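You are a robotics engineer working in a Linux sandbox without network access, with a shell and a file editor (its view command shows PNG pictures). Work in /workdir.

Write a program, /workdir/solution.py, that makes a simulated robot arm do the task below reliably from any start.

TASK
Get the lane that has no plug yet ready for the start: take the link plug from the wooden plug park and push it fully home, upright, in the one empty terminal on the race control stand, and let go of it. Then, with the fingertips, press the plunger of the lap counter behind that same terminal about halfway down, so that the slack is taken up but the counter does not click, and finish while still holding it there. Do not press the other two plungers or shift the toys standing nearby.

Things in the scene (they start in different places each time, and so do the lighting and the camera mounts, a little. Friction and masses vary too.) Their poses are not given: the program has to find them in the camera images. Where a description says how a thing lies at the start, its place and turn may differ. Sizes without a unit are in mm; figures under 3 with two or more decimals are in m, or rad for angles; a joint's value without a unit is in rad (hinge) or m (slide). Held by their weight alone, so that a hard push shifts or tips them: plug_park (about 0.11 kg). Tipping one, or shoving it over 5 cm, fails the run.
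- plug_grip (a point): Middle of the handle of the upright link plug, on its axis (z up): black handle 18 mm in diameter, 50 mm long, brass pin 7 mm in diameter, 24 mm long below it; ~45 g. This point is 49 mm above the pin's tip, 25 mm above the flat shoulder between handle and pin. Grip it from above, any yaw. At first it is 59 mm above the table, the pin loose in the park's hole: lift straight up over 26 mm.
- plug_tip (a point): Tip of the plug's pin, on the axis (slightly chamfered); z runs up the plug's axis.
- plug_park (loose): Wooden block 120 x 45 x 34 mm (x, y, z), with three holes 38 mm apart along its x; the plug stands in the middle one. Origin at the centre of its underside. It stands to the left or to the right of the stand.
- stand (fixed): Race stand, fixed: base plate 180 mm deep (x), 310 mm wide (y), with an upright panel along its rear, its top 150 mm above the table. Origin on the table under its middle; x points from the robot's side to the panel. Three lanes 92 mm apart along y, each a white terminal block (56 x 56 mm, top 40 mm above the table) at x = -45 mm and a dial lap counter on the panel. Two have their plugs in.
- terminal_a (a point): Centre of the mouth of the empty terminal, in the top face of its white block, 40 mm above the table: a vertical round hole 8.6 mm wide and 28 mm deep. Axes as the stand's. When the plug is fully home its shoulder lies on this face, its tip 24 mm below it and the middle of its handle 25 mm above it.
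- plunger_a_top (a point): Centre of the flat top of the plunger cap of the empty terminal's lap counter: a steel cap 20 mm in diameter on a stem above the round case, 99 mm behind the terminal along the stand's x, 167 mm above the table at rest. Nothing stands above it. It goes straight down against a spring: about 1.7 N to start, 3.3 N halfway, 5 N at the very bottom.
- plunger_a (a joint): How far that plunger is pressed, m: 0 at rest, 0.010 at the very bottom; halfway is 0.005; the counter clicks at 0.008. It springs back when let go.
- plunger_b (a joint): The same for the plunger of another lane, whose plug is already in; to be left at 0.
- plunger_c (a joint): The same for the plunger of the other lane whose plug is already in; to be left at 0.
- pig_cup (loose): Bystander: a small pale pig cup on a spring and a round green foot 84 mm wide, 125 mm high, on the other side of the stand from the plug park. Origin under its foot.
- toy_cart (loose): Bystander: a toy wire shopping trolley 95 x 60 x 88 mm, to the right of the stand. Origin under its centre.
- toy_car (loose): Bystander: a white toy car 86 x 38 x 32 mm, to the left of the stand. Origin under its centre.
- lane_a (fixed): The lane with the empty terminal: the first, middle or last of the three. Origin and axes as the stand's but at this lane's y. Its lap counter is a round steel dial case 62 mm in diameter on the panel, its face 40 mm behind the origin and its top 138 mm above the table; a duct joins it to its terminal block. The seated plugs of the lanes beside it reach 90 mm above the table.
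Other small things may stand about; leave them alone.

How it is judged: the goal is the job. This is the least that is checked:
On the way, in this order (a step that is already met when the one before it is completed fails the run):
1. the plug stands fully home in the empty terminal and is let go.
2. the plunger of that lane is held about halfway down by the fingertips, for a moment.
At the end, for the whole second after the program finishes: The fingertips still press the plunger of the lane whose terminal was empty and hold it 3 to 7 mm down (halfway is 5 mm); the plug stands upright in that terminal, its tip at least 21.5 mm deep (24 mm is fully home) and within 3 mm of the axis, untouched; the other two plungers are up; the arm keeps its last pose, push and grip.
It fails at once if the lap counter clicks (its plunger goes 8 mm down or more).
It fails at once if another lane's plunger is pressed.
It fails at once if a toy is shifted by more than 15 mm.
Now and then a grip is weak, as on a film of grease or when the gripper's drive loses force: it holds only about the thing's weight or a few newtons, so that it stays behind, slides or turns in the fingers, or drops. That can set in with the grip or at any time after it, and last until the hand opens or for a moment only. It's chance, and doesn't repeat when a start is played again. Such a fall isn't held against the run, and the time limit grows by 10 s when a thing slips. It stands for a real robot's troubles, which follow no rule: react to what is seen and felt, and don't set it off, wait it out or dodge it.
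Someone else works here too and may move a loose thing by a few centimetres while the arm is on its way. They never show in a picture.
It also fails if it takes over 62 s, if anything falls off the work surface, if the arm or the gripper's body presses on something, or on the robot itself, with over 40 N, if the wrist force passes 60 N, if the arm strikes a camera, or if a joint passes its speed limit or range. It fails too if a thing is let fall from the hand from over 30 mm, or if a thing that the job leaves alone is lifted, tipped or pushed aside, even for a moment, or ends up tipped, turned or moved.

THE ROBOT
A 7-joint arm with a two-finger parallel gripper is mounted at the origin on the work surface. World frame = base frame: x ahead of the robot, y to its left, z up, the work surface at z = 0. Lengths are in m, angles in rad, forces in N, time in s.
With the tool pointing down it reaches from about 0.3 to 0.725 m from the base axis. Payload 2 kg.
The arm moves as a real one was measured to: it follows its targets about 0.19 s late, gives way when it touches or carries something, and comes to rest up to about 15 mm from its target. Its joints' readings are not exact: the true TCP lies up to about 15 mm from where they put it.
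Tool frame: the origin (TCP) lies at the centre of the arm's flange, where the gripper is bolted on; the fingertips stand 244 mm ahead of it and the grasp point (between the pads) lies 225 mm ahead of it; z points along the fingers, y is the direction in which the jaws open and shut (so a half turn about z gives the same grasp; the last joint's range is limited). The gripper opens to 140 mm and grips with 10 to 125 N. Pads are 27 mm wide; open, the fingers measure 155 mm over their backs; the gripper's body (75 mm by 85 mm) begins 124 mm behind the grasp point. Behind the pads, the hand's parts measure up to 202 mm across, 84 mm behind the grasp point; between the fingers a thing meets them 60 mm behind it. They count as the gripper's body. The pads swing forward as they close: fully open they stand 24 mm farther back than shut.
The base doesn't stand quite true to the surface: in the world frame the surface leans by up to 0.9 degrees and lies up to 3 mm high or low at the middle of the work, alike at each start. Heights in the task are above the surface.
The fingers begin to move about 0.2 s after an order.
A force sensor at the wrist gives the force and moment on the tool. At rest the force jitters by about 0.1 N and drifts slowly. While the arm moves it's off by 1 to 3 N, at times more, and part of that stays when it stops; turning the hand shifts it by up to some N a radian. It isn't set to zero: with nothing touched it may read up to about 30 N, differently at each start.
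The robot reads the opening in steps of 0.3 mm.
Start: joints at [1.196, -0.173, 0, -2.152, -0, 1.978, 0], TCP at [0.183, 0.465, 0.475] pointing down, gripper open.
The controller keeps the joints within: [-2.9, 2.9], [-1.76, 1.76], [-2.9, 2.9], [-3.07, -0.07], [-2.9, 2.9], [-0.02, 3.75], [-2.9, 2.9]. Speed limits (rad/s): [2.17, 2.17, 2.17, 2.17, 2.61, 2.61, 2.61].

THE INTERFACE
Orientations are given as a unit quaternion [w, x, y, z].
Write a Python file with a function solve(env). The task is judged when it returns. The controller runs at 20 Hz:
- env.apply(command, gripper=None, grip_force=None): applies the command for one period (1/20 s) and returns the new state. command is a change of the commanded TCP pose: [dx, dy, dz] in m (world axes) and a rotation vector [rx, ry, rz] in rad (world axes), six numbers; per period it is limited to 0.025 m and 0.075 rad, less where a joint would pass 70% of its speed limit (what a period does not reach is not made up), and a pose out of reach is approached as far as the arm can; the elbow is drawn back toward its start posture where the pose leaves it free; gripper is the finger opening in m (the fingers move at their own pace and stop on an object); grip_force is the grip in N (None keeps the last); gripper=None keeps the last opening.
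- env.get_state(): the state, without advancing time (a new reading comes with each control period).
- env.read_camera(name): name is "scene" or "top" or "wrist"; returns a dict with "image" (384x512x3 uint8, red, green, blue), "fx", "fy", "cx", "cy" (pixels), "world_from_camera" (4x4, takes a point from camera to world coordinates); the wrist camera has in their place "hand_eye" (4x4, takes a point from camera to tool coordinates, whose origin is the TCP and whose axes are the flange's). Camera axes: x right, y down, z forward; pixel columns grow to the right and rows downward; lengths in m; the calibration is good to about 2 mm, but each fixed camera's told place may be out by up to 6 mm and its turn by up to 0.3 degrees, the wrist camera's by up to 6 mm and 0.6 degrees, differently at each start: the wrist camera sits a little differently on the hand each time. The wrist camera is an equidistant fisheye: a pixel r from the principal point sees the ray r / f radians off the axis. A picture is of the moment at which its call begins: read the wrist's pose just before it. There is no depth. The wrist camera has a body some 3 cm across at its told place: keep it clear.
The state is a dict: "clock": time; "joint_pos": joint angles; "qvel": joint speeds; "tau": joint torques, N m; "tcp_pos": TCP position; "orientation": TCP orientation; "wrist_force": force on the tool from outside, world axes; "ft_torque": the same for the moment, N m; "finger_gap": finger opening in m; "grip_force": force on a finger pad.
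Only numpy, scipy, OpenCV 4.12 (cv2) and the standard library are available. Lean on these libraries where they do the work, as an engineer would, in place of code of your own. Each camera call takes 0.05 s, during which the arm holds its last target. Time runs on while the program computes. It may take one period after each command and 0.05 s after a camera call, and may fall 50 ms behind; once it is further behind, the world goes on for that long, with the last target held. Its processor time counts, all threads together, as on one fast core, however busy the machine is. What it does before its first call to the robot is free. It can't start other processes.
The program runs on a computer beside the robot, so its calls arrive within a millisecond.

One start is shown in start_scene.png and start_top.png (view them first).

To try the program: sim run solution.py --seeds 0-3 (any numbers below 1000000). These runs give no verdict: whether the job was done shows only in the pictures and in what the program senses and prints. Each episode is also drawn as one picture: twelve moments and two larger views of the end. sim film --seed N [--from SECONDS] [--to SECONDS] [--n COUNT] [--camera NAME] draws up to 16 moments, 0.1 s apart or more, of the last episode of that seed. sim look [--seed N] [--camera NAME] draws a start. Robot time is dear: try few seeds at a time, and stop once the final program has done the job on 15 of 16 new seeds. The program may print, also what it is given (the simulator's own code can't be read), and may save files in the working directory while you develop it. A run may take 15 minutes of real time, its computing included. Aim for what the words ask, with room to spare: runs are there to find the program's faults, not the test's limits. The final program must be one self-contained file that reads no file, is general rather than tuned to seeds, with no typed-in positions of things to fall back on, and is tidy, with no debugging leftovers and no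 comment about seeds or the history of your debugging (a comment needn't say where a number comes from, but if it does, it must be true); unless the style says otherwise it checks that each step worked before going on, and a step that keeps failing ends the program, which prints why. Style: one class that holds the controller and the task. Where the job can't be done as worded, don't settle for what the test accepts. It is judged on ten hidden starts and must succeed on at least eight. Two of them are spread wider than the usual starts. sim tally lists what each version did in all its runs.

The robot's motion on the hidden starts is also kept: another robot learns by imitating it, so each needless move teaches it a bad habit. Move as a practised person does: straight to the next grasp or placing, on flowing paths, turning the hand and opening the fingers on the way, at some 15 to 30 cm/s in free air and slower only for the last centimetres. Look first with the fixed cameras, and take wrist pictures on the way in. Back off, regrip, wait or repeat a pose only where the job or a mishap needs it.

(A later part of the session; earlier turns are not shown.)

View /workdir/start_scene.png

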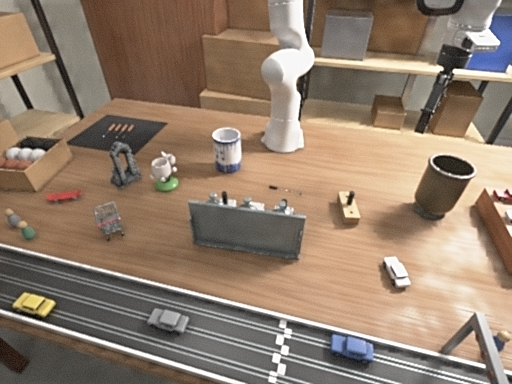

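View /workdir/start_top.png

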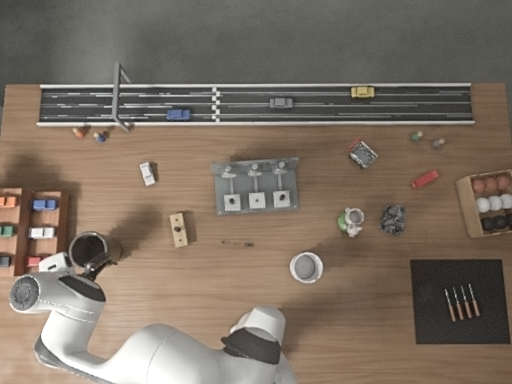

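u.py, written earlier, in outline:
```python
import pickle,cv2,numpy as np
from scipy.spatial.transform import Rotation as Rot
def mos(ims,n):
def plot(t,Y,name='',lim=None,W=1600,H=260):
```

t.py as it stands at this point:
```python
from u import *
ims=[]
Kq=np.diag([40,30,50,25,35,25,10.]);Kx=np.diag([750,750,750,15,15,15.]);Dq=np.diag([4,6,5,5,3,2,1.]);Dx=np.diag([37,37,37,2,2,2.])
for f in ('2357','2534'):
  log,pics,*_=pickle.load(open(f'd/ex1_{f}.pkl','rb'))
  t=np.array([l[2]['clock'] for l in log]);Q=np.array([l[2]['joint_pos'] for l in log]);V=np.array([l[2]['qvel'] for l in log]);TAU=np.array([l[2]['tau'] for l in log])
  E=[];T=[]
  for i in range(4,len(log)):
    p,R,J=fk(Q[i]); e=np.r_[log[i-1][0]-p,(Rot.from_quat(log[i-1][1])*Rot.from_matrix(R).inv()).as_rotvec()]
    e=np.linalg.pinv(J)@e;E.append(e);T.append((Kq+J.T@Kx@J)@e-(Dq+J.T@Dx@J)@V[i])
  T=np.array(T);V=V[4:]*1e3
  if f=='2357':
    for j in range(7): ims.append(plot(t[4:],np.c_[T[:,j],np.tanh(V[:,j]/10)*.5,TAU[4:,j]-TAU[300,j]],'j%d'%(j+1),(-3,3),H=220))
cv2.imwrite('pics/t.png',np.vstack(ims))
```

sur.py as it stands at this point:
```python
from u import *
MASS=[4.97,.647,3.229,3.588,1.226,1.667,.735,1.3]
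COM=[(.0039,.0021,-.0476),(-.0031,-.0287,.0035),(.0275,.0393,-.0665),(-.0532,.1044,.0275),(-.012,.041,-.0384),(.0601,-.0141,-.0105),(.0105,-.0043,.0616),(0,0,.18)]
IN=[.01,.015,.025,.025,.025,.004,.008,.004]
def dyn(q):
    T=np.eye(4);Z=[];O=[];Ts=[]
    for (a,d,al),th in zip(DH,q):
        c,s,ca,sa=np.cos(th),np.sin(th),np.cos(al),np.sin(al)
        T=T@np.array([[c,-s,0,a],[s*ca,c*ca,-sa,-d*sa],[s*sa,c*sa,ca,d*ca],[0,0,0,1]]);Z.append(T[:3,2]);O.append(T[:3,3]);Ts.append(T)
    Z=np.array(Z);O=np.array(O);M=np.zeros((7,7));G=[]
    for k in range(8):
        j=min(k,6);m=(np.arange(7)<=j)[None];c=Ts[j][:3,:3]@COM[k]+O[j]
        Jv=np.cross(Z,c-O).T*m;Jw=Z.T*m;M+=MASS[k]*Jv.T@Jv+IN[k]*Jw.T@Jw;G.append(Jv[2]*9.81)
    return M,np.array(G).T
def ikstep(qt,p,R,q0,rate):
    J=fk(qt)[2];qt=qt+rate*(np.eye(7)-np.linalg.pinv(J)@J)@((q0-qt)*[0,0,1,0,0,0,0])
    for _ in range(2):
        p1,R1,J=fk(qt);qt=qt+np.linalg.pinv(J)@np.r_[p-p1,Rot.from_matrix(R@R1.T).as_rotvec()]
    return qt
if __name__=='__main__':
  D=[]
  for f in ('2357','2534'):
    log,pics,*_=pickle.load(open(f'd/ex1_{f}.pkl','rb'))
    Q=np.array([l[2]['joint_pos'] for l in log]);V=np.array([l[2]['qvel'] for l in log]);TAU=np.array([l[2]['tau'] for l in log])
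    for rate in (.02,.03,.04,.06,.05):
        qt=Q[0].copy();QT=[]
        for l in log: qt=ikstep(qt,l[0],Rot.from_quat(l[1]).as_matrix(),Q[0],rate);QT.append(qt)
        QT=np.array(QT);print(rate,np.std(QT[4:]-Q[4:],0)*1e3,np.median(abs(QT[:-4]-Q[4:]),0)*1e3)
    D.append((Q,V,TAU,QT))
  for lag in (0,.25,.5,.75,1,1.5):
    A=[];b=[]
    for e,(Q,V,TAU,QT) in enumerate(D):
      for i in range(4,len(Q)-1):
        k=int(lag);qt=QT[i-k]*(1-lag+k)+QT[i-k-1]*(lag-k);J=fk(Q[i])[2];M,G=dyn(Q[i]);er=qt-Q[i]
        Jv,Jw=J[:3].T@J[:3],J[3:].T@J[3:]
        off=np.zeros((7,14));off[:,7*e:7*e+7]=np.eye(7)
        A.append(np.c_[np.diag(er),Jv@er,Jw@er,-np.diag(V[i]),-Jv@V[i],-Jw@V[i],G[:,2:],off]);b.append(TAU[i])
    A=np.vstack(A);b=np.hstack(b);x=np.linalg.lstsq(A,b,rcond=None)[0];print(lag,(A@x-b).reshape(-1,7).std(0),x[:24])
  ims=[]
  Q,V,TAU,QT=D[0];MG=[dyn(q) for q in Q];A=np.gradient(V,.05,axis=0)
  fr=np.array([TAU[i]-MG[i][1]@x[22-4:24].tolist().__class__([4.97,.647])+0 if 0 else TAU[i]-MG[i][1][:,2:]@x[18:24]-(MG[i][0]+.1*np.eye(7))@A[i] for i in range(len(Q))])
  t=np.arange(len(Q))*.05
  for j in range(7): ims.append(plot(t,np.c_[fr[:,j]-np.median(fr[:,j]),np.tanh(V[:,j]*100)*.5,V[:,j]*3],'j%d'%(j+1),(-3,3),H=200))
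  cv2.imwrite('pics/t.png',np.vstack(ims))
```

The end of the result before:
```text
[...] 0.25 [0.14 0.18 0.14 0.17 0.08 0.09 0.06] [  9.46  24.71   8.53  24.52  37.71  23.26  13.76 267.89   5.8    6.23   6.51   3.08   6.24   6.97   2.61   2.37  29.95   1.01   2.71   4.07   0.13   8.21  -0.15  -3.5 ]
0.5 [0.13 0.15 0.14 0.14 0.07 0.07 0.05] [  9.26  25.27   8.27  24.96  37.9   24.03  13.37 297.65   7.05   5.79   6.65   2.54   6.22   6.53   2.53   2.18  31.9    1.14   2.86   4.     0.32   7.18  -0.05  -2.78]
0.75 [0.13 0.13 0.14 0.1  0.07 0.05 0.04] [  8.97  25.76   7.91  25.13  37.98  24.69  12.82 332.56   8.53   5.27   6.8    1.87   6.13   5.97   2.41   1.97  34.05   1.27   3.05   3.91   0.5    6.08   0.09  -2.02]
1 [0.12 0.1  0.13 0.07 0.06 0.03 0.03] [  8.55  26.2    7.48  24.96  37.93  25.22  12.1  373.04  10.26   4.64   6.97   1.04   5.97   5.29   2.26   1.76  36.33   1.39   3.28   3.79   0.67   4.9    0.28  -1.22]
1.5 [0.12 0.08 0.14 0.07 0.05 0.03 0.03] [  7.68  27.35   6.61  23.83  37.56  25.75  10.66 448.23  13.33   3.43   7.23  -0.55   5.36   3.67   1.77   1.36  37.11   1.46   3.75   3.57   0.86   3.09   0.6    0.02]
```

```bash
cd /workdir; sed -i 's/for rate in (.02,.03,.04,.06,.05)/for rate in (.031,.033,.032)/; s/for lag in (0,.25,.5,.75,1,1.5)/for lag in (1,1.25,1.5,1.75,1.35)/' sur.py; python3 sur.py
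```

View /workdir/pics/t.png

```text
0.031 [ 9.96 25.52 11.79 29.9  10.84 35.19 25.96] [ 8.78  8.27  7.05 12.35 17.15 19.37 17.05]
0.033 [ 8.79 25.53 11.11 29.9  10.56 35.19 25.89] [ 5.6   8.3   5.37 12.35 17.15 19.37 16.95]
0.032 [ 9.26 25.53 11.36 29.9  10.69 35.19 25.92] [ 6.48  8.29  6.36 12.35 17.18 19.37 16.97]
0.031 [11.53 26.54 12.25 29.14 11.84 33.51 35.89] [ 8.24  7.34  5.95 12.03 19.58 17.49 18.06]
0.033 [10.18 26.54 11.76 29.14 11.56 33.51 35.91] [ 6.67  7.49  5.49 12.03 19.5  17.49 18.  ]
0.032 [10.74 26.54 11.9  29.14 11.7  33.51 35.9 ] [ 7.85  7.39  5.62 12.03 19.53 17.49 18.03]
1 [0.16 0.1  0.15 0.08 0.04 0.04 0.03] [ -3.94  23.25   8.66  23.14  35.02  25.82  11.21 384.6   10.65   2.12   5.86  -1.77   5.2    2.65   2.45   1.5   40.67   1.51   2.     4.64   1.74   3.73  -0.78   0.05]
1.25 [0.16 0.09 0.14 0.06 0.04 0.03 0.03] [ -2.95  23.7    9.12  22.76  34.61  26.11  10.57 420.91  12.24   1.8    6.    -2.37   4.96   1.72   2.21   1.32  41.12   1.57   2.26   4.51   1.82   2.79  -0.57   0.67]
1.5 [0.16 0.08 0.14 0.06 0.04 0.03 0.03] [ -1.72  24.2    9.6   22.09  34.06  26.28   9.84 460.82  13.99   1.4    6.18  -3.08   4.66   0.69   1.94   1.14  41.23   1.61   2.57   4.35   1.87   1.83  -0.31   1.3 ]
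1.75 [0.16 0.1  0.15 0.1  0.04 0.04 0.03] [ -0.24  24.82  10.02  21.13  33.39  26.32   9.03 503.06  15.82   0.91   6.38  -3.91   4.31  -0.44   1.64   0.97  40.75   1.61   2.92   4.17   1.89   0.87  -0.01   1.9 ]
1.35 [0.16 0.08 0.14 0.06 0.04 0.03 0.03] [ -2.49  23.89   9.31  22.53  34.41  26.19  10.29 436.49  12.92   1.65   6.07  -2.64   4.84   1.32   2.1    1.24  41.22   1.59   2.38   4.45   1.84   2.41  -0.47   0.92]
```

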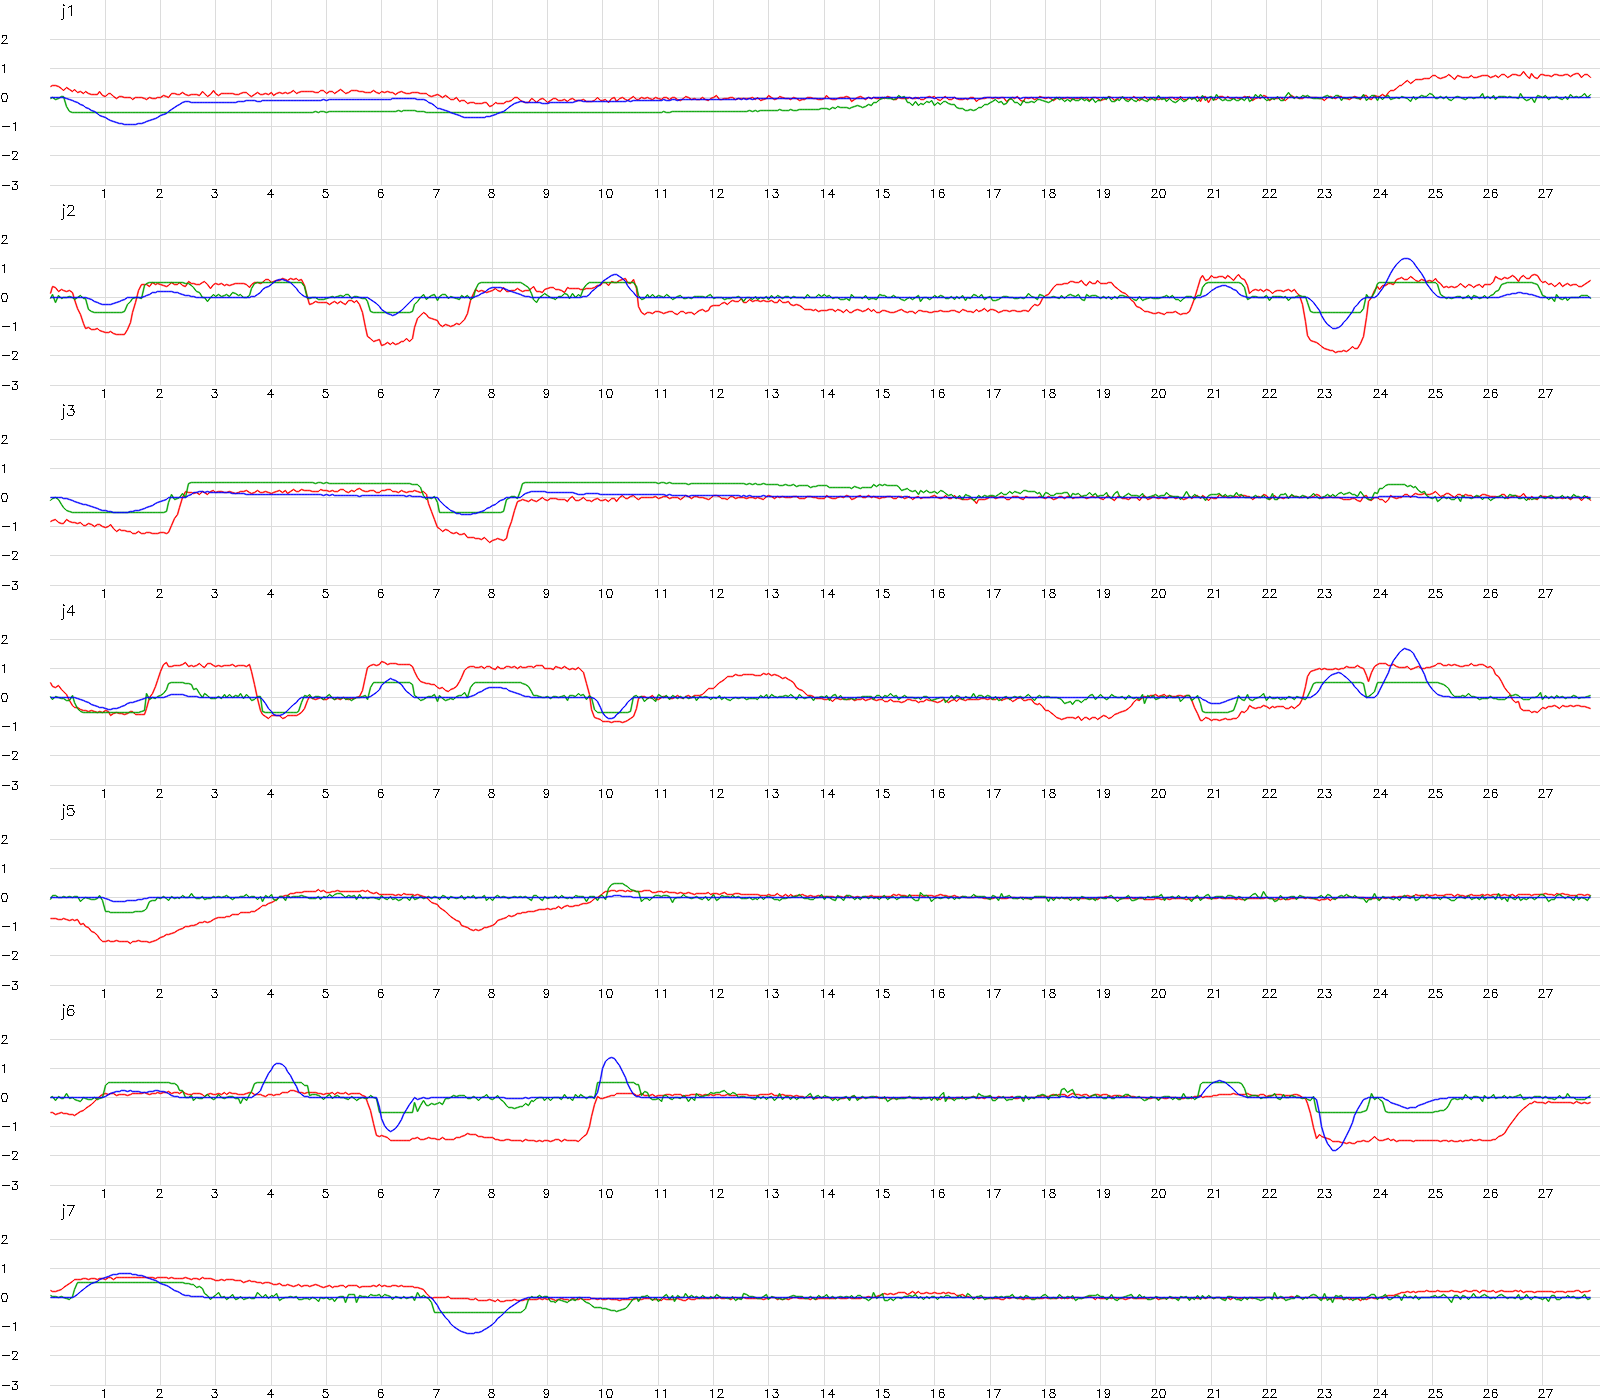

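```bash
cd /workdir; cat > t.py <<'E'
from u import *
ims=[]
z=lambda im,u,v:cv2.resize(im[v:v+90,u:u+120,::-1],None,fx=5,fy=5,interpolation=cv2.INTER_CUBIC)
for f in ('2357','2534'):
  log,pics,*_=pickle.load(open(f'd/ex1_{f}.pkl','rb'))
  I=[p[2]['image'] for p in pics]
  ims+=[z(I[0],70,200),z(I[0],310,200),z(I[2],185,170),z(I[4],180,165),z(I[3],180,150),z(I[7],180,170)]
cv2.imwrite('pics/t.png',mos(ims,3))
E
python3 t.py
```

View /workdir/pics/t.png

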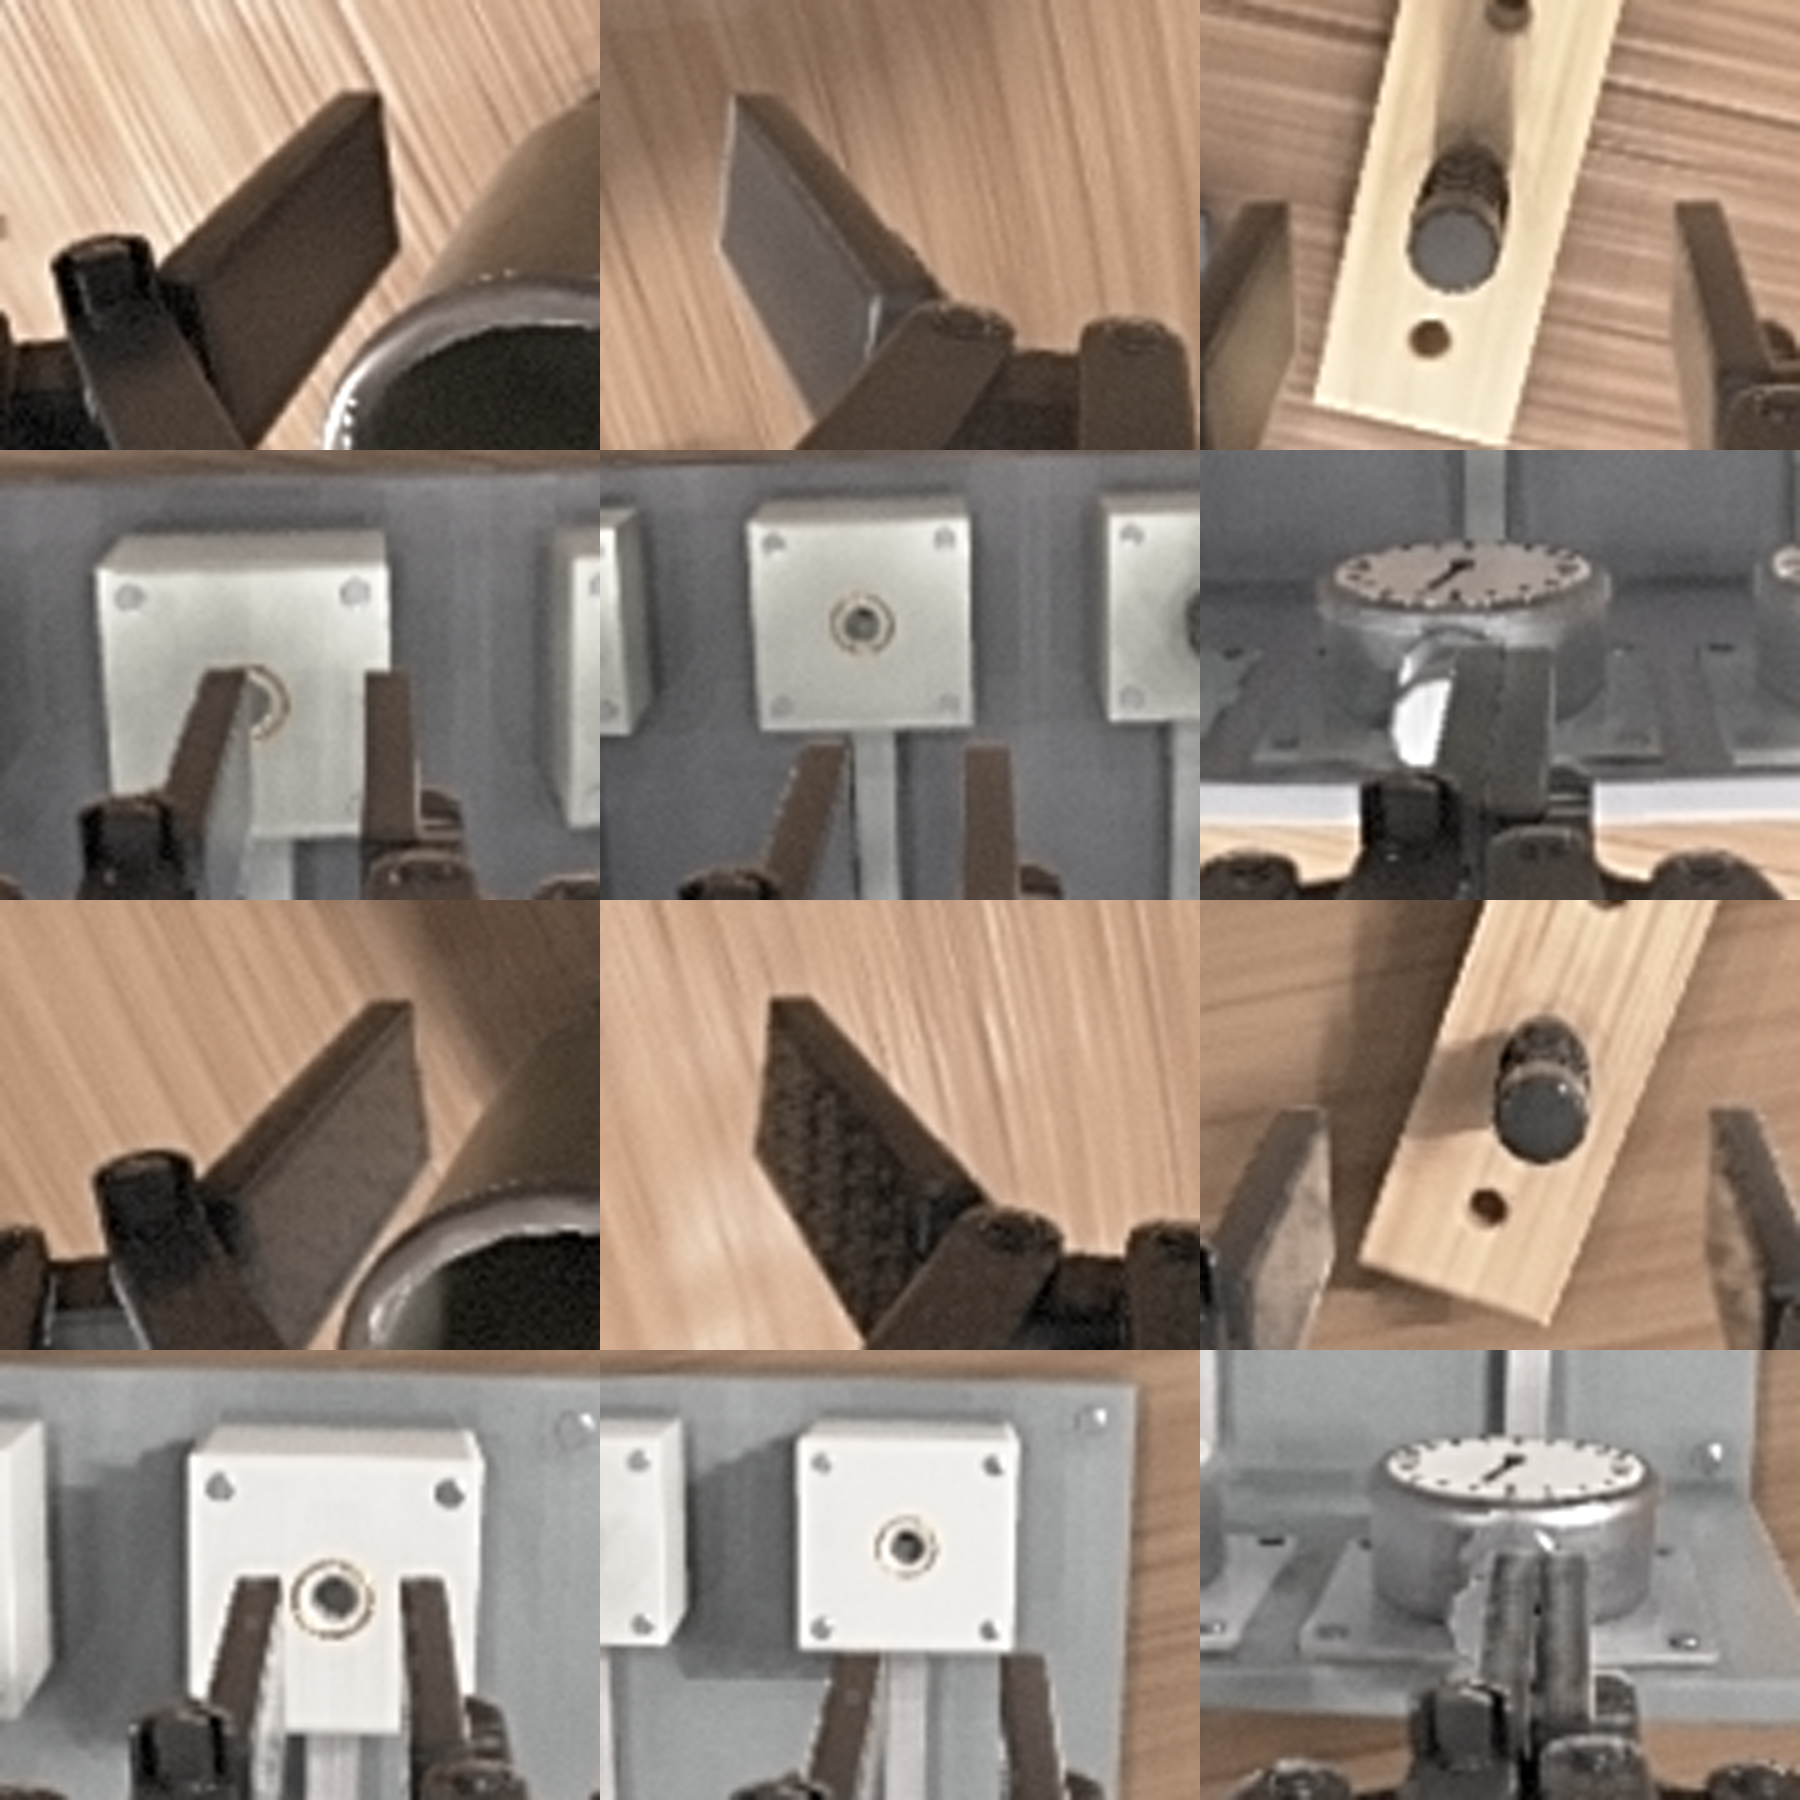

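```bash
cd /workdir; cat > vis.py <<'E'
import itertools
import cv2
import numpy as np
from scipy.spatial.transform import Rotation

MM = 0.001
BRIGHT, DARK, GREY, COVER = "bright", "dark", "grey", "cover"
PAD_THICK=7.5; PLATE=6.

def frame(rotation=np.eye(3), origin=(0, 0, 0)):
    pose = np.eye(4)
    pose[:3, :3], pose[:3, 3] = rotation, origin
    return pose
def carry(pose, points):
    return points @ pose[:3, :3].T + pose[:3, 3]
def turn(vector):
    return cv2.Rodrigues(np.asarray(vector, float))[0]
def box(xs, ys, zs):
    return MM * np.array(list(itertools.product(xs, ys, zs)), float)
def cylinder(x, y, radius, zs):
    angles = np.linspace(0, 2 * np.pi, 24, endpoint=False)
    return MM * np.array([(x + radius * np.cos(a), y + radius * np.sin(a), z) for z in zs for a in angles])
def fingertip_reach(gap):
    return 0.144 + np.sqrt(0.1 ** 2 - (gap / 2 - 0.005) ** 2)
def hand_model(gap):
    half, tip = gap / 2 / MM, fingertip_reach(gap) / MM
    links, pads = [], []
    for s in (-1, 1):
        links.append((np.vstack([box((-18, 18), (s * (half + 1), s * (half + 22)), [tip - 48]),
                                 box((-14, 14), [s * (half + 40)], [tip - 66]),
                                 box((-20, 20), (s * 5, s * 75), [100])]), COVER))
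        pads.append((box((-13.5, 13.5), (s * half, s * (half + PAD_THICK)), (tip - 65, tip)), DARK))
    return links + pads
def park_model():
    return [(cylinder(0, 0, 9, (0, 50)), DARK), (cylinder(-38, 0, 4.5, [0]), DARK), (cylinder(38, 0, 4.5, [0]), DARK),
            (box((-60, 60), (-22.5, 22.5), [0]), BRIGHT)]
def stand_model(lane):
    ys = [92 * (k - lane) for k in (-1, 0, 1)]
    return ([(box((85, 140), (ys[1] - 155, ys[1] + 155), (-40, 125)), COVER)]
            + [(cylinder(0, y, 9, (0, 50)), DARK) for y in ys if y]
            + [(box((31, 90), (y - 6, y + 6), (-34, -24)), COVER) for y in ys]
            + [(box((-28, 28), (y - 28, y + 28), (PLATE - 40, 0)), BRIGHT) for y in ys]
            + [(box((-45, 135), (ys[1] - 155, ys[1] + 155), (-40, PLATE - 40)), GREY)])
def project(view, local):
    r = np.hypot(local[..., 0], local[..., 1]) + 1e-12
    scale = np.arctan2(r, local[..., 2]) / r if "hand_eye" in view else 1 / local[..., 2]
    return local[..., :2] * scale[..., None] * (view["fx"], view["fy"]) + (view["cx"], view["cy"])
def sample(image, pixels):
    return cv2.remap(image, pixels.astype(np.float32), None, cv2.INTER_LINEAR, borderMode=cv2.BORDER_REPLICATE)
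def prepare(view):
    image = view["image"].astype(np.float32)
    light = cv2.cvtColor(image, cv2.COLOR_RGB2GRAY)
    view[BRIGHT], view[DARK], view[GREY] = light, -light, image[..., 2] - image[..., 0]
    view["hidden"] = np.zeros(light.shape, np.uint8)
    return view
def silhouette(view, local):
    """Points about 3 px apart round the outline of a convex solid given by its corners in camera coordinates."""
    flat = local[:, :2] / np.maximum(local[:, 2:], 0.01)
    hull = cv2.convexHull(flat.astype(np.float32), returnPoints=False)[:, 0]
    hull = np.append(hull, hull[0])
    along = np.r_[0, np.cumsum(np.linalg.norm(np.diff(project(view, local[hull]), axis=0), axis=1))]
    at = np.linspace(0, along[-1], int(np.clip(along[-1] / 3, 12, 120)), endpoint=False)
    return np.column_stack([np.interp(at, along, c) for c in local[hull].T])
def cover(mask, pixels):
    polygon = [np.int32(np.round(pixels))]
    cv2.fillPoly(mask, polygon, 1)
    cv2.polylines(mask, polygon, True, 1, 4)
def outline(view, model, seen):
    """seen: camera_from_model"""
    hidden = view["hidden"].copy()
    points, normals, kinds = [], [], []
    for corners, kind in model:
        local = silhouette(view, carry(seen, corners))
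        pixels = project(view, local)
        if kind != COVER:
            ahead, behind = np.roll(pixels, -1, 0) - pixels, pixels - np.roll(pixels, 1, 0)
            ahead, behind = (d / (np.linalg.norm(d, axis=1, keepdims=True) + 1e-9) for d in (ahead, behind))
            tangent = ahead + behind
            size = np.linalg.norm(tangent, axis=1)
            u, v = np.int32(np.round(pixels)).T
            keep = (size > 1.9) & (u > 4) & (v > 4) & (u < hidden.shape[1] - 5) & (v < hidden.shape[0] - 5)
            keep[keep] = hidden[v[keep], u[keep]] == 0
            points.append(local[keep])
            normals.append(tangent[keep, ::-1] * (-1, 1) / size[keep, None])
            kinds += [kind] * keep.sum()
        cover(hidden, pixels)
    return np.vstack(points), np.vstack(normals), np.array(kinds)
def find_edges(view, pixels, normals, kinds, reach):
    steps = np.arange(-reach - 1.5, reach + 1.6, 0.5)
    lines = pixels[:, None] + steps[:, None] * normals[:, None]
    profile = np.zeros(lines.shape[:2], np.float32)
    for kind in set(kinds):
        profile[kinds == kind] = sample(view[kind], lines[kinds == kind])
    slope = cv2.filter2D(profile, -1, np.float32([[-1, -1.5, 0, 1.5, 1]]) / 3.5)[:, 2:-2]
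    peak = slope[:, 1:-1].argmax(1) + 1
    a, b, c = (slope[np.arange(len(peak)), peak + k] for k in (-1, 0, 1))
    found = (b >= a) & (b >= c) & (b > 5)
    offset = steps[peak + 2] + 0.25 * (a - c) / np.minimum(a - 2 * b + c, -1e-6)
    return offset * found, found * np.minimum(b / 20, 1)
def slide(view, model, seen, reach):
    """Best image shift"""
    points, normals, kinds = outline(view, model, seen)
    use = kinds != GREY
    if use.sum() < 15: return 0., seen
    pixels = np.int32(np.round(project(view, points[use])))
    normals = normals[use] * np.where(kinds[use] == DARK, -1, 1)[:, None]
    low = pixels.min(0); size = pixels.max(0) - low + 1
    template = np.zeros((size[1], size[0], 2), np.float32)
    template[pixels[:, 1] - low[1], pixels[:, 0] - low[0]] = normals
    if "slope" not in view:
        soft = cv2.GaussianBlur(view[BRIGHT], None, 1.5)
        slope = np.dstack(np.gradient(soft)[::-1])
        view["slope"] = slope / (np.linalg.norm(slope, axis=2, keepdims=True) + 5) * (1 - view["hidden"][..., None])
    padded = cv2.copyMakeBorder(view["slope"], *[reach] * 4, cv2.BORDER_CONSTANT)
    window = padded[low[1]:low[1] + size[1] + 2 * reach, low[0]:low[0] + size[0] + 2 * reach]
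    _, score, _, at = cv2.minMaxLoc(cv2.matchTemplate(window, template, cv2.TM_CCORR))
    centre = points.mean(0)
    return score / len(pixels), frame(origin=ray(view, project(view, centre) + at - reach) * np.linalg.norm(centre) - centre) @ seen
def ray(view, pixel):
    d = (pixel - (view["cx"], view["cy"])) / (view["fx"], view["fy"])
    r = np.linalg.norm(d) + 1e-12
    angle = r if "hand_eye" in view else np.arctan(r)
    return np.r_[d / r * np.sin(angle), np.cos(angle)]
def fit(view, model, seen, prior, spread, reaches=(6, 3, 2), info=None):
    swell = 0.0
    stiff = np.diag(1 / np.square([*spread, 0.2]))
    for reach in reaches:
        points, normals, kinds = outline(view, model, seen)
        if len(points) < 10:
            return 0.0, seen
        pixels = project(view, points)
        offset, strength = find_edges(view, pixels, normals, kinds, reach)
        axes = seen[:3, :3].T
        motions = [*axes, *(np.cross(axis, points - seen[:3, 3]) for axis in axes)]
        jacobian = np.column_stack([((project(view, points + 1e-5 * m) - pixels) * normals).sum(1) / 1e-5 for m in motions]
                                   + [(kinds == DARK) * 1.0 - (kinds == BRIGHT)])
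        away = np.linalg.inv(seen) @ prior
        pull = np.r_[away[:3, 3], cv2.Rodrigues(away[:3, :3])[0][:, 0], 0]
        step = np.zeros(7)
        for width in np.geomspace(reach / 2, 0.4, 5):
            weight = strength / (1 + ((offset - jacobian @ step) / width) ** 2) / 0.7 ** 2
            step = np.linalg.solve(jacobian.T * weight @ jacobian + stiff, jacobian.T * weight @ offset + stiff @ pull)
        seen = seen @ frame(turn(step[3:6]), step[:3])
    miss = offset - jacobian @ step
    if info is not None: info.update(px=pixels,n=normals,off=offset,st=strength,miss=miss,kinds=kinds,swell=step[6],sd=np.sqrt(np.diag(np.linalg.inv(jacobian.T * weight @ jacobian + stiff))))
    return np.mean((strength > 0) & (abs(miss) < 0.8)), seen
E
cat >> u.py <<'E'
def overlay(view,infos,u=140,v=130,w=230,h=170,k=3):
    im=cv2.resize(view['image'][v:v+h,u:u+w,::-1],None,fx=k,fy=k,interpolation=cv2.INTER_CUBIC)
    m=cv2.resize(view['hidden'][v:v+h,u:u+w],None,fx=k,fy=k,interpolation=cv2.INTER_NEAREST); im[m>0,0]=np.minimum(im[m>0,0],200)+45
    for I in infos:
        if 'px' not in I: continue
        for p,n,o,s,e in zip(I['px'],I['n'],I['off'],I['st'],I['miss']):
            q=((p+n*(o-e))-(u,v)+.5)*k-.5
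            cv2.circle(im,tuple(np.int32(q*16)),20,(0,255,0) if s>0 and abs(e)<.4 else (0,255,255) if s>0 and abs(e)<.8 else (0,0,255),-1,cv2.LINE_AA,4)
    return im
def tool(s):
    T=np.eye(4);T[:3,:3]=Rot.from_quat(np.roll(s['orientation'],-1)).as_matrix();T[:3,3]=s['tcp_pos'];return T
E
cat > t.py <<'E'
from u import *
from vis import *
import time,vis
inv=np.linalg.inv
ims=[]
for f in ('2357','2534'):
  log,pics,st,lane,pk=pickle.load(open(f'd/ex1_{f}.pkl','rb'))
  for i,(tag,s,v) in enumerate(pics):
    t0=time.time();prepare(v);E=inv(v['hand_eye']);I={};I2={}
    hm=hand_model(s['finger_gap']);q=0
    if i<4:
      sc,se=slide(v,hm,E,16); q,se=fit(v,hm,se,E,[.004]*3+[1e-4,1e-4,.006],info=I)
      print(tag,'hand %.2f %.2f'%(sc,q),(carry(inv(E)@se,np.array([0,0,.24]))-[0,0,.24])*1e3,np.degrees(Rot.from_matrix((inv(E)@se)[:3,:3]).as_rotvec()),I['swell'].round(2),I['sd'][:3]*1e3)
      if i==1:EE=se
    if i>0:
      for c,k in hm: cover(v['hidden'],project(v,silhouette(v,carry(EE,c))))
      C=EE@inv(tool(s))
      if i<3: m=park_model();P=frame(turn([0,0,pk[3]]),(pk[1],pk[2],.034));sp=[.02]*3+[.02,.02,.2]
      else: m=stand_model(lane);P=frame(turn([0,0,st[3]]),(st[1],st[2],.04))@frame(origin=(0,.092*lane,0));sp=[.02]*3+[.03,.03,.1]
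      sc,se=slide(v,m,C@P,30);q,se=fit(v,m,se,C@P,sp,info=I2);W=inv(C)@se
      print('   ',tag,'%.2f %.2f'%(sc,q),W[:3,3]*1e3,np.degrees(Rot.from_matrix(W[:3,:3]).as_rotvec()),I2['swell'].round(2),I2['sd'][:3]*1e3,np.degrees(I2['sd'][3:6]),'%.3f'%(time.time()-t0), [np.median(I2['miss'][I2['kinds']==k]).round(2) for k in sorted(set(I2['kinds']))])
    if i!=7 and i!=1: ims.append(overlay(v,[I,I2],u=90,w=320,v=130 if i!=6 else 70,k=2,h=220))
cv2.imwrite('pics/t.png',mos(ims,3))
E
python3 t.py
```

View /workdir/pics/t.png

```text
start hand 0.74 0.82 [ 4.21  4.2  -1.63] [-0.    0.    0.11] 0.28 [0.21 0.13 0.5 ]
park far hand 0.67 0.82 [ 3.87  4.67 -1.58] [-0.    0.   -0.03] 0.25 [0.33 0.13 0.99]
    park far 0.81 0.97 [433.78 255.5   31.95] [-0.63 -2.19 -1.57] 0.13 [0.41 0.12 1.63] [0.47 0.6  0.21] 0.021 [np.float64(-0.04), np.float64(-0.07)]
park near hand 0.60 0.70 [ 3.59  4.8  -1.8 ] [0.   0.   0.09] 0.21 [0.34 0.15 1.04]
    park near 0.80 0.97 [431.87 256.89  30.47] [-0.79 -2.44 -1.35] 0.18 [0.32 0.09 0.99] [0.34 0.39 0.16] 0.023 [np.float64(-0.12), np.float64(-0.17)]
term far hand 0.46 0.62 [5.15 4.01 1.5 ] [ 0.    0.   -0.09] -0.06 [0.81 0.22 2.41]
    term far 0.66 0.68 [536.59  48.71  42.26] [-1.1  -6.45 12.58] -0.16 [0.18 0.18 0.63] [0.27 0.25 0.1 ] 0.025 [np.float64(0.07), np.float64(0.14), np.float64(-0.23)]
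    term near 0.54 0.73 [532.43  50.63  40.99] [-1.53 -2.37 12.84] 0.13 [0.12 0.12 0.3 ] [0.14 0.22 0.08] 0.019 [np.float64(0.1), np.float64(0.44), np.float64(0.08)]
    term low 0.51 0.69 [531.78  51.58  41.23] [-1.5  -1.84 12.9 ] 0.04 [0.11 0.12 0.26] [0.13 0.24 0.07] 0.021 [np.float64(0.07), np.float64(0.62), np.float64(0.04)]
    pl far 0.71 0.77 [534.72  47.4   39.6 ] [-1.83 -1.86 12.6 ] 0.09 [0.11 0.16 0.53] [0.21 0.35 0.07] 0.018 [np.float64(0.06), np.float64(0.38), np.float64(0.12)]
    pl near 0.71 0.76 [534.42  47.49  39.42] [-1.7  -1.89 12.61] 0.09 [0.1  0.15 0.49] [0.19 0.31 0.07] 0.019 [np.float64(0.05), np.float64(0.39), np.float64(0.09)]
start hand 0.78 0.81 [ 4.96 -0.89 -2.12] [-0.    0.   -0.26] 0.31 [0.21 0.13 0.5 ]
park far hand 0.43 0.72 [ 4.69 -0.45 -3.07] [0.   0.   0.01] 0.36 [0.36 0.15 1.16]
    park far 0.80 0.97 [463.06 275.37  32.4 ] [ -0.45  -1.92 -31.55] 0.18 [0.36 0.15 1.47] [0.45 0.48 0.21] 0.020 [np.float64(-0.01), np.float64(0.14)]
park near hand 0.27 0.73 [ 4.11 -0.3  -5.2 ] [ 0.    0.   -0.03] 0.3 [0.36 0.14 1.25]
    park near 0.79 0.91 [460.73 277.47  32.25] [ -0.44  -2.1  -31.4 ] 0.2 [0.28 0.11 0.93] [0.31 0.33 0.16] 0.020 [np.float64(0.02), np.float64(0.21)]
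term far hand 0.74 0.79 [ 5.84 -0.97  1.1 ] [ 0.    0.   -0.04] 0.11 [0.71 0.15 2.12]
    term far 0.67 0.79 [521.91 -25.66  41.37] [ -2.01  -2.19 -13.95] 0.03 [0.27 0.16 0.76] [0.2  0.27 0.11] 0.023 [np.float64(0.08), np.float64(0.23), np.float64(0.1)]
    term near 0.62 0.77 [520.59 -22.33  40.85] [ -1.95  -2.2  -13.73] -0.03 [0.22 0.14 0.55] [0.16 0.2  0.08] 0.019 [np.float64(0.09), np.float64(0.47), np.float64(0.03)]
    term low 0.58 0.73 [520.17 -21.17  40.39] [ -1.94  -2.27 -13.72] -0.06 [0.2  0.14 0.47] [0.14 0.18 0.07] 0.020 [np.float64(0.08), np.float64(0.49), np.float64(-0.0)]
    pl far 0.71 0.84 [521.7  -26.85  39.4 ] [ -2.18  -1.59 -14.03] 0.09 [0.17 0.18 0.76] [0.22 0.33 0.09] 0.019 [np.float64(0.08), np.float64(0.28), np.float64(0.07)]
    pl near 0.70 0.85 [521.45 -26.46  39.41] [ -2.14  -1.54 -13.98] 0.07 [0.17 0.16 0.76] [0.21 0.33 0.08] 0.018 [np.float64(0.07), np.float64(0.32), np.float64(0.06)]
```

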